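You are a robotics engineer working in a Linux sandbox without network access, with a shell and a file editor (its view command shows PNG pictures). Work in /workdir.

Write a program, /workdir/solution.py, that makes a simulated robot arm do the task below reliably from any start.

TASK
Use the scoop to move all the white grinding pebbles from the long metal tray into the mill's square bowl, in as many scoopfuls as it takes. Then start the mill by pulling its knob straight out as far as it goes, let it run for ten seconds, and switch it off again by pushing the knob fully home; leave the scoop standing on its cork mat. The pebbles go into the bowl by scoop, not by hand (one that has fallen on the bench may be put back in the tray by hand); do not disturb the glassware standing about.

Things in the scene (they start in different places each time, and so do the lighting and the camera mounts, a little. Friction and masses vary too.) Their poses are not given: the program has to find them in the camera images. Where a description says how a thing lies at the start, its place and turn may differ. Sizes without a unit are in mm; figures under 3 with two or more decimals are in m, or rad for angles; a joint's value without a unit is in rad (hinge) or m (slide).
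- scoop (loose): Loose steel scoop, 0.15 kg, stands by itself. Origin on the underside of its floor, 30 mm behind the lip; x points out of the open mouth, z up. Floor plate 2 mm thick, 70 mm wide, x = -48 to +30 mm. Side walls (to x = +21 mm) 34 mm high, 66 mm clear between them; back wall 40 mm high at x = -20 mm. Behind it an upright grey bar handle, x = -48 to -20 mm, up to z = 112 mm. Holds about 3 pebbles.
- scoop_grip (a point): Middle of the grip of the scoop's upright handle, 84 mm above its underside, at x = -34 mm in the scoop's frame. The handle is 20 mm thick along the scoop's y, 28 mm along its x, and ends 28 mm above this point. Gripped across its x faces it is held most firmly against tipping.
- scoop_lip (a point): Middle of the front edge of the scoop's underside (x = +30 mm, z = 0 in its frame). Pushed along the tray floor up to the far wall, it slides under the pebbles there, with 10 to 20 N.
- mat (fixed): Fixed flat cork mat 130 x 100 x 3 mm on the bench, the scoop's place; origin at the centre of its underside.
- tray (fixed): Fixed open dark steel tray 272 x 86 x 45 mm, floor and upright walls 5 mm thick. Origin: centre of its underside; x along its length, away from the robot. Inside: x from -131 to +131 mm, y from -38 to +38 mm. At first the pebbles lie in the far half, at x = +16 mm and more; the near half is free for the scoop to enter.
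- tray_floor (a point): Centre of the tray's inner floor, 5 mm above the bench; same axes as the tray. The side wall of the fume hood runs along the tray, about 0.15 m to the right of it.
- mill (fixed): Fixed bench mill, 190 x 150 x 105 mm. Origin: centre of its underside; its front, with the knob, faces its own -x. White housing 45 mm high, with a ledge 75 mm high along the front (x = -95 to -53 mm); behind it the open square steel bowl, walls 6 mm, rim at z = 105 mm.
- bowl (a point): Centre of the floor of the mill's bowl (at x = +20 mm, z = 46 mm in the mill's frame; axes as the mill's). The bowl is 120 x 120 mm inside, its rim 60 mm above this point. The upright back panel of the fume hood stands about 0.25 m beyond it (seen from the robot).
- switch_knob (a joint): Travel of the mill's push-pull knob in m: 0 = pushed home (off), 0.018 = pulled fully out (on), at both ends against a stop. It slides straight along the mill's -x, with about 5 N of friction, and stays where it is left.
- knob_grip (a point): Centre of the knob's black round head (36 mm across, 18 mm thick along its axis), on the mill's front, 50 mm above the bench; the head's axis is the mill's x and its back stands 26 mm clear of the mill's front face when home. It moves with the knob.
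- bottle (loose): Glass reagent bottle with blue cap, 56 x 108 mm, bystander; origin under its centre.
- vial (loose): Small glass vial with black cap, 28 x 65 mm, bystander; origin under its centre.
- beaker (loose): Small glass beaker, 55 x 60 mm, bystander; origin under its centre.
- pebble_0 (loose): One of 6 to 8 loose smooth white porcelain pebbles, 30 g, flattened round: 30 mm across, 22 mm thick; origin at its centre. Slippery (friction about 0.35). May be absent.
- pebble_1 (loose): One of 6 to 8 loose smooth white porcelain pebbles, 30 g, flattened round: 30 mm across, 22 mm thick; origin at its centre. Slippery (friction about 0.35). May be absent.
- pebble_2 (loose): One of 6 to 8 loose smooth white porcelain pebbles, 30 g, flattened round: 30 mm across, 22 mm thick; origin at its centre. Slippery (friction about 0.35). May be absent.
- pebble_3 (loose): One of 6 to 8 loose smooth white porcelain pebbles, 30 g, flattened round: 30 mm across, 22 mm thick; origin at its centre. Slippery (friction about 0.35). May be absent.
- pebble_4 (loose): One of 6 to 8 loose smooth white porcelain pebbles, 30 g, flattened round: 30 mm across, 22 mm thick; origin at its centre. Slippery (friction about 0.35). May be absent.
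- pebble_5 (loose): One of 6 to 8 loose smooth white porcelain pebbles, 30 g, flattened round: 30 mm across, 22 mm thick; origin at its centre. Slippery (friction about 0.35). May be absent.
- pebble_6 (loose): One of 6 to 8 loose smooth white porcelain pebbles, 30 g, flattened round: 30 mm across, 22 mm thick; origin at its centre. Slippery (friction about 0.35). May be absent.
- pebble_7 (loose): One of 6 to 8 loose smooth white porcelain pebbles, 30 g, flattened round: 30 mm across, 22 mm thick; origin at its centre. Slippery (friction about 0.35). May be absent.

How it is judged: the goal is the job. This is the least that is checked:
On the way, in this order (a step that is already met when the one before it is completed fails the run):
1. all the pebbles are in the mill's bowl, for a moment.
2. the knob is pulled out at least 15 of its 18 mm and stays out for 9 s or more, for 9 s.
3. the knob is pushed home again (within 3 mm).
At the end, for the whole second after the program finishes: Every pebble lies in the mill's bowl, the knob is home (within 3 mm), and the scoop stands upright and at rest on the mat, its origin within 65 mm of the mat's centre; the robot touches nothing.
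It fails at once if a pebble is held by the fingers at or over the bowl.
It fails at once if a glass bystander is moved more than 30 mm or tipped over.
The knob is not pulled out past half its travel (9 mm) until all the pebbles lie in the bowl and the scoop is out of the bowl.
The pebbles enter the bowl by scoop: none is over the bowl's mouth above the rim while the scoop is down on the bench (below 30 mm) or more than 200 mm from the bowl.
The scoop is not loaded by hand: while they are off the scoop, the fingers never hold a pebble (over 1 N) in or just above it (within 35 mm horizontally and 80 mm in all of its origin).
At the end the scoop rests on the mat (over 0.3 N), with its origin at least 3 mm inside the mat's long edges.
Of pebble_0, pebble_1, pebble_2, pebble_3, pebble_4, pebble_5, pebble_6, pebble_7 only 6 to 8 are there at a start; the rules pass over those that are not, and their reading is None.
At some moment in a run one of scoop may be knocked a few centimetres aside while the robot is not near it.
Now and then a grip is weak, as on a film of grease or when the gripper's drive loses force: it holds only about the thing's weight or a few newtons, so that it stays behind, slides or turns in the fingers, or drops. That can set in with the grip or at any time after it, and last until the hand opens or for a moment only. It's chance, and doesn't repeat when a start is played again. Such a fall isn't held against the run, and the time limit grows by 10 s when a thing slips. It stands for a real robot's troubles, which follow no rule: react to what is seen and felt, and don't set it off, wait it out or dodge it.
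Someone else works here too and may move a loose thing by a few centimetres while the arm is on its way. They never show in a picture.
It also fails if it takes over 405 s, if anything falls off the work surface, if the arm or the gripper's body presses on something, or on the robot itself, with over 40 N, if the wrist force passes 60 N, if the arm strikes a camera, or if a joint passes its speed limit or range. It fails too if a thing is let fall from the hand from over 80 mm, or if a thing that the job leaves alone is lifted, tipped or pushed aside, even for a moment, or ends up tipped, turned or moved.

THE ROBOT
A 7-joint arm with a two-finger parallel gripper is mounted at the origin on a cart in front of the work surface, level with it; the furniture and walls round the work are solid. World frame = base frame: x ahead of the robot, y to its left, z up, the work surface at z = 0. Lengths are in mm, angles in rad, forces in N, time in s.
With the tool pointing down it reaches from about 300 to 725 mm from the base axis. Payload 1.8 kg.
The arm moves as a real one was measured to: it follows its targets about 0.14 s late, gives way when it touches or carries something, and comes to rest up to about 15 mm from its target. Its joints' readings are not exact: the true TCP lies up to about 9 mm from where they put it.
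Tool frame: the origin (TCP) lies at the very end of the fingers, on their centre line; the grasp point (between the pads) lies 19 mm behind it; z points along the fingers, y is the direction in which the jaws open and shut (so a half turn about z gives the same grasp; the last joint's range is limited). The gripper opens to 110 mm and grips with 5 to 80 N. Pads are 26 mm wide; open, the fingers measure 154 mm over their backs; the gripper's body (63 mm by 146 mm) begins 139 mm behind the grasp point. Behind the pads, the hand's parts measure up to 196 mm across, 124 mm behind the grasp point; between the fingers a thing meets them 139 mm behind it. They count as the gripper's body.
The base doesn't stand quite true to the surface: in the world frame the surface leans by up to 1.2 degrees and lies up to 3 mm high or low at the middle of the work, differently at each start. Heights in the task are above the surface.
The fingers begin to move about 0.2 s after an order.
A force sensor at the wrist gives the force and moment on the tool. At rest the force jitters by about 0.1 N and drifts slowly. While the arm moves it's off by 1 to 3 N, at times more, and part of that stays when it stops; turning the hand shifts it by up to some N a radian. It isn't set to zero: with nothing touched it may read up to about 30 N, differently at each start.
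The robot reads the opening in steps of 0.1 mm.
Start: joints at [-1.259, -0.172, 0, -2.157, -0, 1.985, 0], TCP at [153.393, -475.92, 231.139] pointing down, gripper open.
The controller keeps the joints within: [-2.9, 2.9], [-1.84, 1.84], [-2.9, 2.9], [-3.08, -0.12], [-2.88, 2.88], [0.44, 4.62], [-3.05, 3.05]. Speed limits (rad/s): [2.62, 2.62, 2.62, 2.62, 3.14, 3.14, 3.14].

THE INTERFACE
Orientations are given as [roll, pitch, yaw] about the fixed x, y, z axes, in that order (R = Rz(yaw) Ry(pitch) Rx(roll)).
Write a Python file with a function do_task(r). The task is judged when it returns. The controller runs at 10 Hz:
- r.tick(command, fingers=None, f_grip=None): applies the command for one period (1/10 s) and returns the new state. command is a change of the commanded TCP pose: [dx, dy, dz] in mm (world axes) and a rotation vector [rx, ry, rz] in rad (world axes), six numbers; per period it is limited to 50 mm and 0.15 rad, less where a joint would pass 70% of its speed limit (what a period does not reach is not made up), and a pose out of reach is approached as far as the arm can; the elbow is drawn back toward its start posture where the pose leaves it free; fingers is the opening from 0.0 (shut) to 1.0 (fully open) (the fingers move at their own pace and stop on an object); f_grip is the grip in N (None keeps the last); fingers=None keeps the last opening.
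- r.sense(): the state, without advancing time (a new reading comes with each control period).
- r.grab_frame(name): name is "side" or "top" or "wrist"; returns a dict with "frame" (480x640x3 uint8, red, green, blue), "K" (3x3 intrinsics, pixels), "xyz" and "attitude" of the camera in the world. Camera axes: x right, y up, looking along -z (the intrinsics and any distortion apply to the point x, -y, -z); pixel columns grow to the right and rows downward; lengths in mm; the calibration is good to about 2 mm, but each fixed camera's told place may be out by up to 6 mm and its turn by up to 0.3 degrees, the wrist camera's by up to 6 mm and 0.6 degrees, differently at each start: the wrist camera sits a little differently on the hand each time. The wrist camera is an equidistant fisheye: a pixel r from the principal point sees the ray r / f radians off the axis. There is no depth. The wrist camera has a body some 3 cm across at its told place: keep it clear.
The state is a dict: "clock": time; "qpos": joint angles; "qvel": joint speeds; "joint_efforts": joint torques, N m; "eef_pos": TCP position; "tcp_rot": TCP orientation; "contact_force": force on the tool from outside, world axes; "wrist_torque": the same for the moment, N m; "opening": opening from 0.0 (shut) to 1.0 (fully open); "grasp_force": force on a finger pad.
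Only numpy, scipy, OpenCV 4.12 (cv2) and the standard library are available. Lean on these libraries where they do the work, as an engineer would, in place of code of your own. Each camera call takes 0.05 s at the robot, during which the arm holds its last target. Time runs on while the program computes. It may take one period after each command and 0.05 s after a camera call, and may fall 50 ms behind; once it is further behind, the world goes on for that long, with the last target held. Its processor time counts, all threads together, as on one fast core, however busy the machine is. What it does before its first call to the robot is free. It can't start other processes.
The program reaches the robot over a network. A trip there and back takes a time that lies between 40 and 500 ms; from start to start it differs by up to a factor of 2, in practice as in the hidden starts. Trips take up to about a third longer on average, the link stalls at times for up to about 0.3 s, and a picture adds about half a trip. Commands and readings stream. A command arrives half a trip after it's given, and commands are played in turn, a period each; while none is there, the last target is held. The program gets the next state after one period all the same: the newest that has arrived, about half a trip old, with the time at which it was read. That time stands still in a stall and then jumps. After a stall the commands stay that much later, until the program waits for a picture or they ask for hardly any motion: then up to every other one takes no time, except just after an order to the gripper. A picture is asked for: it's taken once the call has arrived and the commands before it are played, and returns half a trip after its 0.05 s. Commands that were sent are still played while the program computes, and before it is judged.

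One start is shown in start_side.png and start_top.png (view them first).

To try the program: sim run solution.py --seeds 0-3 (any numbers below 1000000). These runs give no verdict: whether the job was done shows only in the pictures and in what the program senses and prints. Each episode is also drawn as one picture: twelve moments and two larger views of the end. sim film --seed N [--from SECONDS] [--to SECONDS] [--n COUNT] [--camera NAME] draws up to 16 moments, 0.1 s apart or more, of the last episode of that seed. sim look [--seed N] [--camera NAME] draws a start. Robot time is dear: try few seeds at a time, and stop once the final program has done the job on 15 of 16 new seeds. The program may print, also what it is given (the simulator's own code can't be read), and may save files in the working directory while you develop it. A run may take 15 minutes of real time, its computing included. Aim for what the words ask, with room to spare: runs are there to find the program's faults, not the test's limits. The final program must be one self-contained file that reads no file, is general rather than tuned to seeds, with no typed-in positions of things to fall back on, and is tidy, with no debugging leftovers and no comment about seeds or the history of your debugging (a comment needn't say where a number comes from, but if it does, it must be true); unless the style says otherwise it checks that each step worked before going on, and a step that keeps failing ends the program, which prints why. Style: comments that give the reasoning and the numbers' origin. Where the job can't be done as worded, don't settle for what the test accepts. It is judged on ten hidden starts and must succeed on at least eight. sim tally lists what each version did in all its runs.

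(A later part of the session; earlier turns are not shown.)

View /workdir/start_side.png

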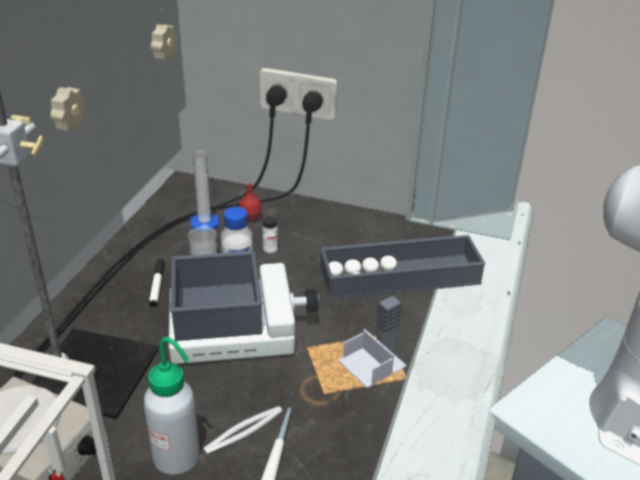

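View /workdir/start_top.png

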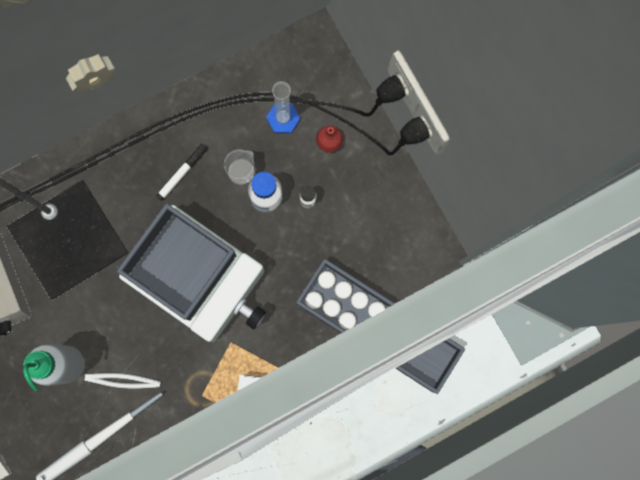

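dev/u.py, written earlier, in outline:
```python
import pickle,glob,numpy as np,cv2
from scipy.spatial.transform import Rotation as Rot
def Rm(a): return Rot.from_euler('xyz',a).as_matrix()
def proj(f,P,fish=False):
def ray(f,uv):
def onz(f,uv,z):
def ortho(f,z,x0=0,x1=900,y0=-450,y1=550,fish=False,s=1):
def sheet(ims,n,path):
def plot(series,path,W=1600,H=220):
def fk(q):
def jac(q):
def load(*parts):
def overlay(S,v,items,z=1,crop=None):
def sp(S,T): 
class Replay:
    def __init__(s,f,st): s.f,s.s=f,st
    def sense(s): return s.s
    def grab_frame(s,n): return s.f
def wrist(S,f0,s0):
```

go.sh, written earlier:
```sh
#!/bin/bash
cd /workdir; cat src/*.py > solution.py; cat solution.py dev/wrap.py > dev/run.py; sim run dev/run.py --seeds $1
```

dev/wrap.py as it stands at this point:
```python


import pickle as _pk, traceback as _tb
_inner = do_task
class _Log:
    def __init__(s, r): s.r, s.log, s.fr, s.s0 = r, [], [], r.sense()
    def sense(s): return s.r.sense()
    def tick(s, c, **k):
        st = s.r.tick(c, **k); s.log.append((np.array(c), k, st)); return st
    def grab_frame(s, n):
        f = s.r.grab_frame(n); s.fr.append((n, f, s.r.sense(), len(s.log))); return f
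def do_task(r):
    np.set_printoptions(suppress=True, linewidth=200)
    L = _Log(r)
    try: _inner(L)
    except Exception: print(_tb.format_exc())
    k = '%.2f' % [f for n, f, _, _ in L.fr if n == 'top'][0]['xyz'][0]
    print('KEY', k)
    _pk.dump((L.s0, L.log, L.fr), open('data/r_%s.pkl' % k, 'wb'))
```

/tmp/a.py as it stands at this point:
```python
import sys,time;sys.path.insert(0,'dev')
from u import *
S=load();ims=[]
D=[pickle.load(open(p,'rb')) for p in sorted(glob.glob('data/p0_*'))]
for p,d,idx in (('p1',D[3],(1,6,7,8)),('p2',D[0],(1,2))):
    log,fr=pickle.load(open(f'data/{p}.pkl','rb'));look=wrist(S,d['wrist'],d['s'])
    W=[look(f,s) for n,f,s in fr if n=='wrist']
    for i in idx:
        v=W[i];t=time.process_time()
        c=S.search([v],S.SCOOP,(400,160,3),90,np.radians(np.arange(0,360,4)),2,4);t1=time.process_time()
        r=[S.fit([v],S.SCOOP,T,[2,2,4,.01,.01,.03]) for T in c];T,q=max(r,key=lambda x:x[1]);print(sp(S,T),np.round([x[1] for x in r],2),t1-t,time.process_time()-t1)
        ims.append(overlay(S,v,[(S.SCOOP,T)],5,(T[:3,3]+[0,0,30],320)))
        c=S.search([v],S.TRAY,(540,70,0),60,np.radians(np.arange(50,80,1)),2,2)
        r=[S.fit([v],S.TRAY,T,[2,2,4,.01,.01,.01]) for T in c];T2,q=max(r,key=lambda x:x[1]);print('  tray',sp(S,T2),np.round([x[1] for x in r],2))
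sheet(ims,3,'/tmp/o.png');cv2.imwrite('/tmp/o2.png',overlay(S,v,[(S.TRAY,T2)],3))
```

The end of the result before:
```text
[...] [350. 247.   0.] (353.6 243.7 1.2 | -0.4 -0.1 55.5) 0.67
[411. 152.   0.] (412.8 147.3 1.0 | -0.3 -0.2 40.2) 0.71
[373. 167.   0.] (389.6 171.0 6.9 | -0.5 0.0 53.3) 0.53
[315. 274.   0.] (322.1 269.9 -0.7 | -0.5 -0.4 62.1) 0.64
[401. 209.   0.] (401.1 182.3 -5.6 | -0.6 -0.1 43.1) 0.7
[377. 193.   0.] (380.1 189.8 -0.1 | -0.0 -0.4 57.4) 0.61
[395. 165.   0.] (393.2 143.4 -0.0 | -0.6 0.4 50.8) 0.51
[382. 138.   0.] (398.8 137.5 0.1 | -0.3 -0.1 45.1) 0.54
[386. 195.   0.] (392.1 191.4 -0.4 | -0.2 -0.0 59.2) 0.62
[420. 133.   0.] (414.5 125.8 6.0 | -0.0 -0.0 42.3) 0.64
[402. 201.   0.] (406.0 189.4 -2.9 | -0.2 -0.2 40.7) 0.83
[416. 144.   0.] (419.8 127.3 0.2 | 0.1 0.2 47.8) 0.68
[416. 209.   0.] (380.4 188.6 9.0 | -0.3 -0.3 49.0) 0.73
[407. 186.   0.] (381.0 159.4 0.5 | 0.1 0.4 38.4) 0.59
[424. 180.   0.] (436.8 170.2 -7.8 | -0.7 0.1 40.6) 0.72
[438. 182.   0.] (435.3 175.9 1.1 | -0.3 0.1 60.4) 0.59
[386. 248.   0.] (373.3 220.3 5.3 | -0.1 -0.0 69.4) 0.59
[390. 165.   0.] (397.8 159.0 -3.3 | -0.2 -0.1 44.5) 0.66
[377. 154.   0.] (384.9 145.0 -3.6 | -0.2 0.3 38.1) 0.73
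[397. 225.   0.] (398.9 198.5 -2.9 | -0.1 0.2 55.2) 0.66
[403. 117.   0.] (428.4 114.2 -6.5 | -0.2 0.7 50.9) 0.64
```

```bash
cd /workdir; time dev/go.sh 1; cat > dev/fr.py <<'E'
import sys;sys.path.insert(0,'/workdir/dev')
from u import *
s0,log,fr=pickle.load(open('data/r_%s.pkl'%sys.argv[1],'rb'))
a,b=(float(x) for x in sys.argv[2:4]) if len(sys.argv)>2 else (0,999)
ims=[]
for i,(n,f,s,k) in enumerate(fr):
    if a<=s['clock']<=b:
        im=f['frame'][...,::-1].copy();cv2.putText(im,'%d: %.1f'%(i,s['clock']),(5,470),0,.8,(0,255,255),2);ims.append(im)
n=3 if len(ims)<=9 else 4
if len(ims)>16: ims=[cv2.resize(i,(400,300),interpolation=cv2.INTER_AREA) for i in ims];n=5
sheet(ims,n,'/tmp/o.png')
E
cat > dev/pl.py <<'E'
import sys;sys.path.insert(0,'/workdir/dev')
from u import *
s0,log,fr=pickle.load(open('data/r_%s.pkl'%sys.argv[1],'rb'))
a,b=(float(x) for x in sys.argv[2:4]) if len(sys.argv)>2 else (0,999)
L=[s for c,k,s in log if a<=s['clock']<=b];t=[s['clock'] for s in L];g=lambda k:np.array([s[k] for s in L])
R0=Rm(L[0]['tcp_rot']);yaw=L[0]['tcp_rot'][2]+np.pi/2;Z=Rm([0,0,yaw])
plot([('pos',t,(g('eef_pos')-g('eef_pos')[0])@Z),('rot',t,[Z.T@Rot.from_matrix(Rm(e)@R0.T).as_rotvec() for e in g('tcp_rot')]),('F',t,(g('contact_force')-g('contact_force')[0])@Z),('M',t,(g('wrist_torque')-g('wrist_torque')[0])@Z),('gap',t,g('opening')*110),('grasp',t,g('grasp_force'))],'/tmp/o2.png',1800,240)
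E
```

```text
seed 1: ran (26.53 s, 0.72 s of it while the program computed)
  peaks (forces smoothed over 0.04 s; joint_speed as a share of its limit): {'wrist_N': 2.45, 'joint_speed': 0.29}
  printed:
    0.0 fixed [561.7 104.2   4.8  -0.1   0.2  67.9] [511.  356.5   5.    0.6  -0.8  59. ] [401.5 116.4   9.   -0.1   0.4  41.4] [0.68 0.71 0.65]
    7.8 wrist [414.2 115.1   9.1   0.1  -0.   42. ] [571.1 100.7   9.5   0.2   0.4  67.8] [407.1 120.5  12.2   0.4   0.5  62.4] [0.94 0.77 0.86] 8
    9.8 scoop [407.2 120.3  11.5   0.8   0.5  62.4] 0.88
    12.2 scoop [407.  120.   10.6   0.9   0.4  62.5] 0.82
    13.0 gap 25.52 80.0
    18.3 held [-0.6 -1.3 -1.1 -1.1  0.3 -0. ] 0.83 tray [572.  100.3   8.7   0.4   0.6  67.9] 0.81 rel [-6.6  1.7 70.4 -0.6  3.8 -0. ]
    21.9 held [-0.5 -1.5 -1.6 -1.2  0.4 -0.1] 0.76 tray [571.8 100.1   8.6   0.7   0.7  67.9] 0.8 rel [-7.8 -0.3 53.8 -0.4  3.1 -0.1]
    Traceback (most recent call last):
      File "/workdir/dev/run.py", line 629, in do_task
        try: _inner(L)
             ~~~~~~^^^
      File "/workdir/dev/run.py", line 614, in do_task
        Job(r).run()
        ~~~~~~~~~~^^
      File "/workdir/dev/run.py", line 559, in run
        self.note('down', ok, lip(), arm.force)
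        ~~~~~~~~~^^^^^^^^^^^^^^^^^^^^^^^^^^^^^^
      File "/workdir/dev/run.py", line 491, in note
        print('%.1f' % self.arm.state['clock'], *[np.round(untwist(x) * [1, 1, 1, 57.3, 57.3, 57.3], 1) if np.shape(x) == (4, 4) else x if isinstance(x, str) else np.round(x, 2) for x in a])
                                                                                                                                                                   ~~~~~~~~^^^^^^
    numpy._core._exceptions._UFuncOutputCastingError: Cannot cast ufunc 'multiply' output from dtype('float64') to dtype('bool') with casting rule 'same_kind'
    
    KEY 438.24
seed 1 drawn, picture: /workdir/pics/film_33_1.png
1 run

real	0m33.278s
user	0m0.026s
sys	0m0.021s
```

```bash
cd /workdir; sed -i 's/else np.round(x, 2) for/else np.round(np.array(x, float), 2) for/' src/d_job.py; wc -l src/*; dev/go.sh 1; python3 dev/fr.py 438.24 12; python3 dev/pl.py 438.24 20
```

View /tmp/o.png

View /tmp/o2.png

```text
   62 src/a_head.py
  251 src/b_vision.py
  160 src/c_arm.py
  141 src/d_job.py
  614 total
seed 1: ran (79.02 s, 0.76 s of it while the program computed)
  peaks (forces smoothed over 0.04 s; joint_speed as a share of its limit): {'wrist_N': 2.12, 'joint_speed': 0.35}; upsets: ['scoop knocked at 42.5 s']
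  printed:
    0.0 fixed [561.7 104.2   4.8  -0.1   0.2  67.9] [511.  356.5   5.    0.6  -0.8  59. ] [401.5 116.4   9.   -0.1   0.4  41.4] [0.68 0.71 0.65]
    7.8 wrist [414.2 115.1   9.1   0.1  -0.   42. ] [571.2 100.7   9.4   0.3   0.3  67.9] [407.1 120.5  12.1   0.3   0.5  62.4] [0.94 0.76 0.87] 8.0
    9.8 scoop [407.3 120.4  11.4   0.7   0.6  62.5] 0.88
    12.2 scoop [407.  120.2  10.4   0.9   0.3  62.5] 0.83
    13.0 gap 25.52 79.99
    18.0 held [ 5.1  0.1  0.7 -0.1 -0.1 -0.3] 0.41 tray [571.9 100.2   8.7   0.5   0.5  67.9] 0.81 rel [-7.1 -2.  68.6 -0.1  2.7  0.3]
    21.2 held [ 9.5 -0.9  1.3  0.1 -0.3 -0.5] 0.46 tray [571.8 100.3   8.6   0.7   0.6  67.9] 0.8 rel [-7.4 -3.9 53.8  0.1  2.8  0.2]
    24.4 down 1.0 [-8.  -0.9  1.6 -0.   3.  -0. ] [-0.14 -0.1   0.48]
    28.1 pushed 69.0 3.0 [68.7  0.1  0.7 -0.   3.1  0.1] [ 0.24 -0.23  0.29]
    37.8 mill [519.8 357.4   8.3   0.1   0.8  59.8] 0.74
    41.6 poured [ 0.88  0.19  0.01 -1.97 -0.83  2.09  0.31] [-1.16  0.92  0.37]
    46.3 left [[ 17. -21.]
     [ 18.  18.]
     [ 51. -19.]
     [ 51.  23.]
     [ 83.  20.]
     [ 84. -19.]
     [118. -18.]
     [118.  20.]]
    50.4 held [10.3 -0.5  1.3  0.4 -0.3 -0.7] 0.4 tray [571.8 100.4   8.6   0.8   0.7  67.9] 0.85 rel [-7.2 -0.8 69.2 -0.1  2.4  0.2]
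    55.4 down 1.0 [-8.  -0.5  1.4 -0.   2.9  0.1] [ 0.02 -0.15  0.11]
    59.1 pushed 69.0 3.0 [68.8  0.5  0.6 -0.   2.9  0.2] [-0.65 -0.25 -0.1 ]
    68.8 mill [520.2 358.1   9.1   0.3   0.5  59.6] 0.79
    72.5 poured [ 0.88  0.18  0.02 -1.98 -0.83  2.09  0.32] [-0.85  0.76 -0.28]
    77.2 left [[ 17. -21.]
     [ 17.  18.]
     [ 50.  23.]
     [ 51. -19.]
     [ 83.  20.]
     [ 84. -19.]
     [118. -18.]
     [118.  20.]]
    KEY 438.24
seed 1 drawn, picture: /workdir/pics/film_34_1.png
1 run
Traceback (most recent call last):
  File "/workdir/dev/fr.py", line 4, in <module>
    a,b=(float(x) for x in sys.argv[2:4]) if len(sys.argv)>2 else (0,999)
    ^^^
ValueError: not enough values to unpack (expected 2, got 1)
Traceback (most recent call last):
  File "/workdir/dev/pl.py", line 4, in <module>
    a,b=(float(x) for x in sys.argv[2:4]) if len(sys.argv)>2 else (0,999)
    ^^^
ValueError: not enough values to unpack (expected 2, got 1)
```

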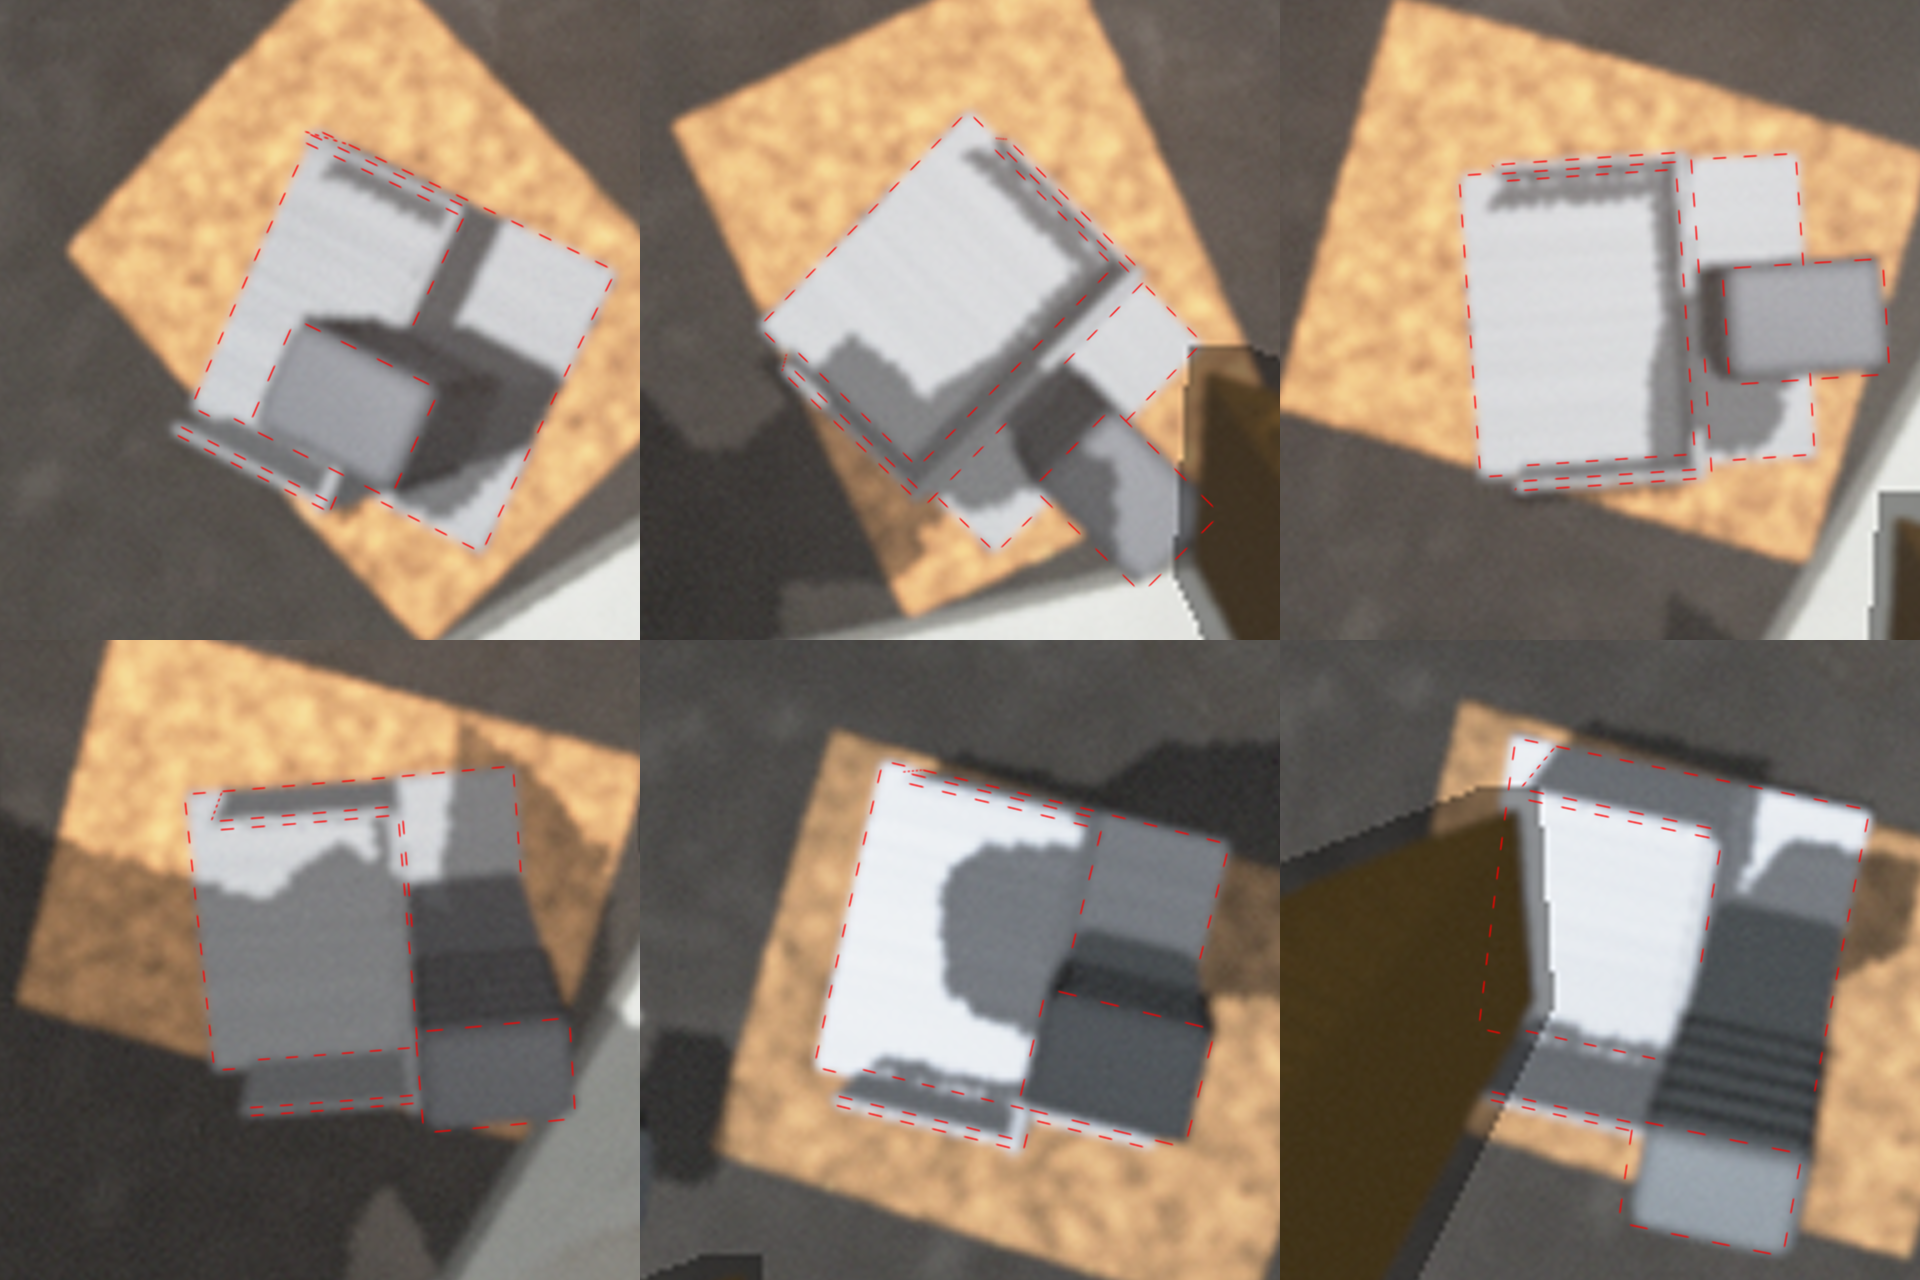

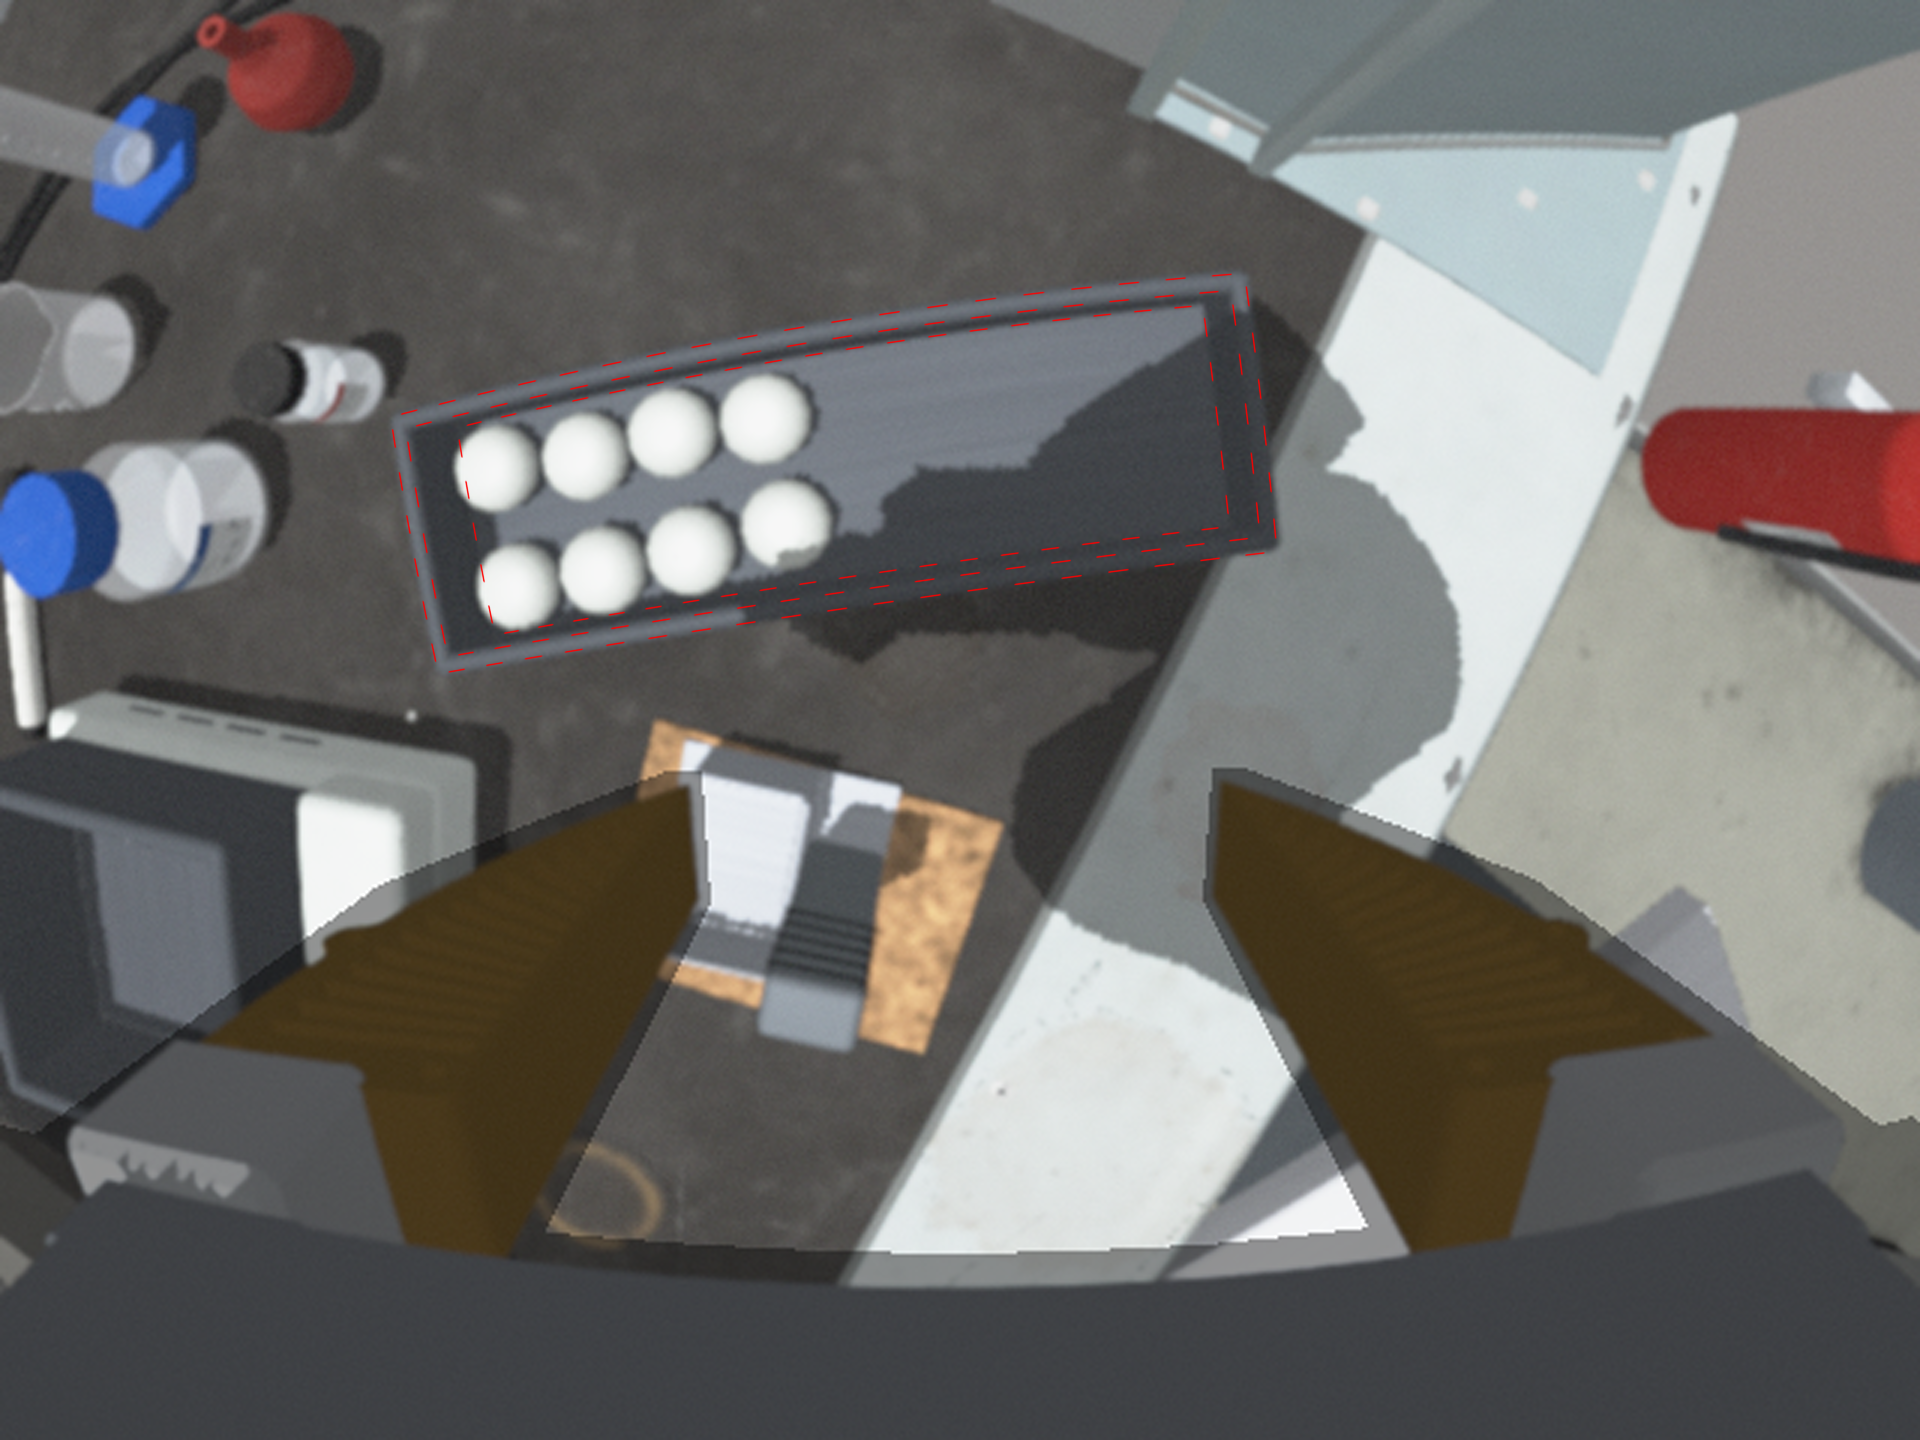

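```bash
cd /workdir; python3 dev/fr.py 438.24 11 42; python3 dev/pl.py 438.24 10 30
```

View /tmp/o.png

View /tmp/o2.png

View /workdir/pics/film_34_1.png

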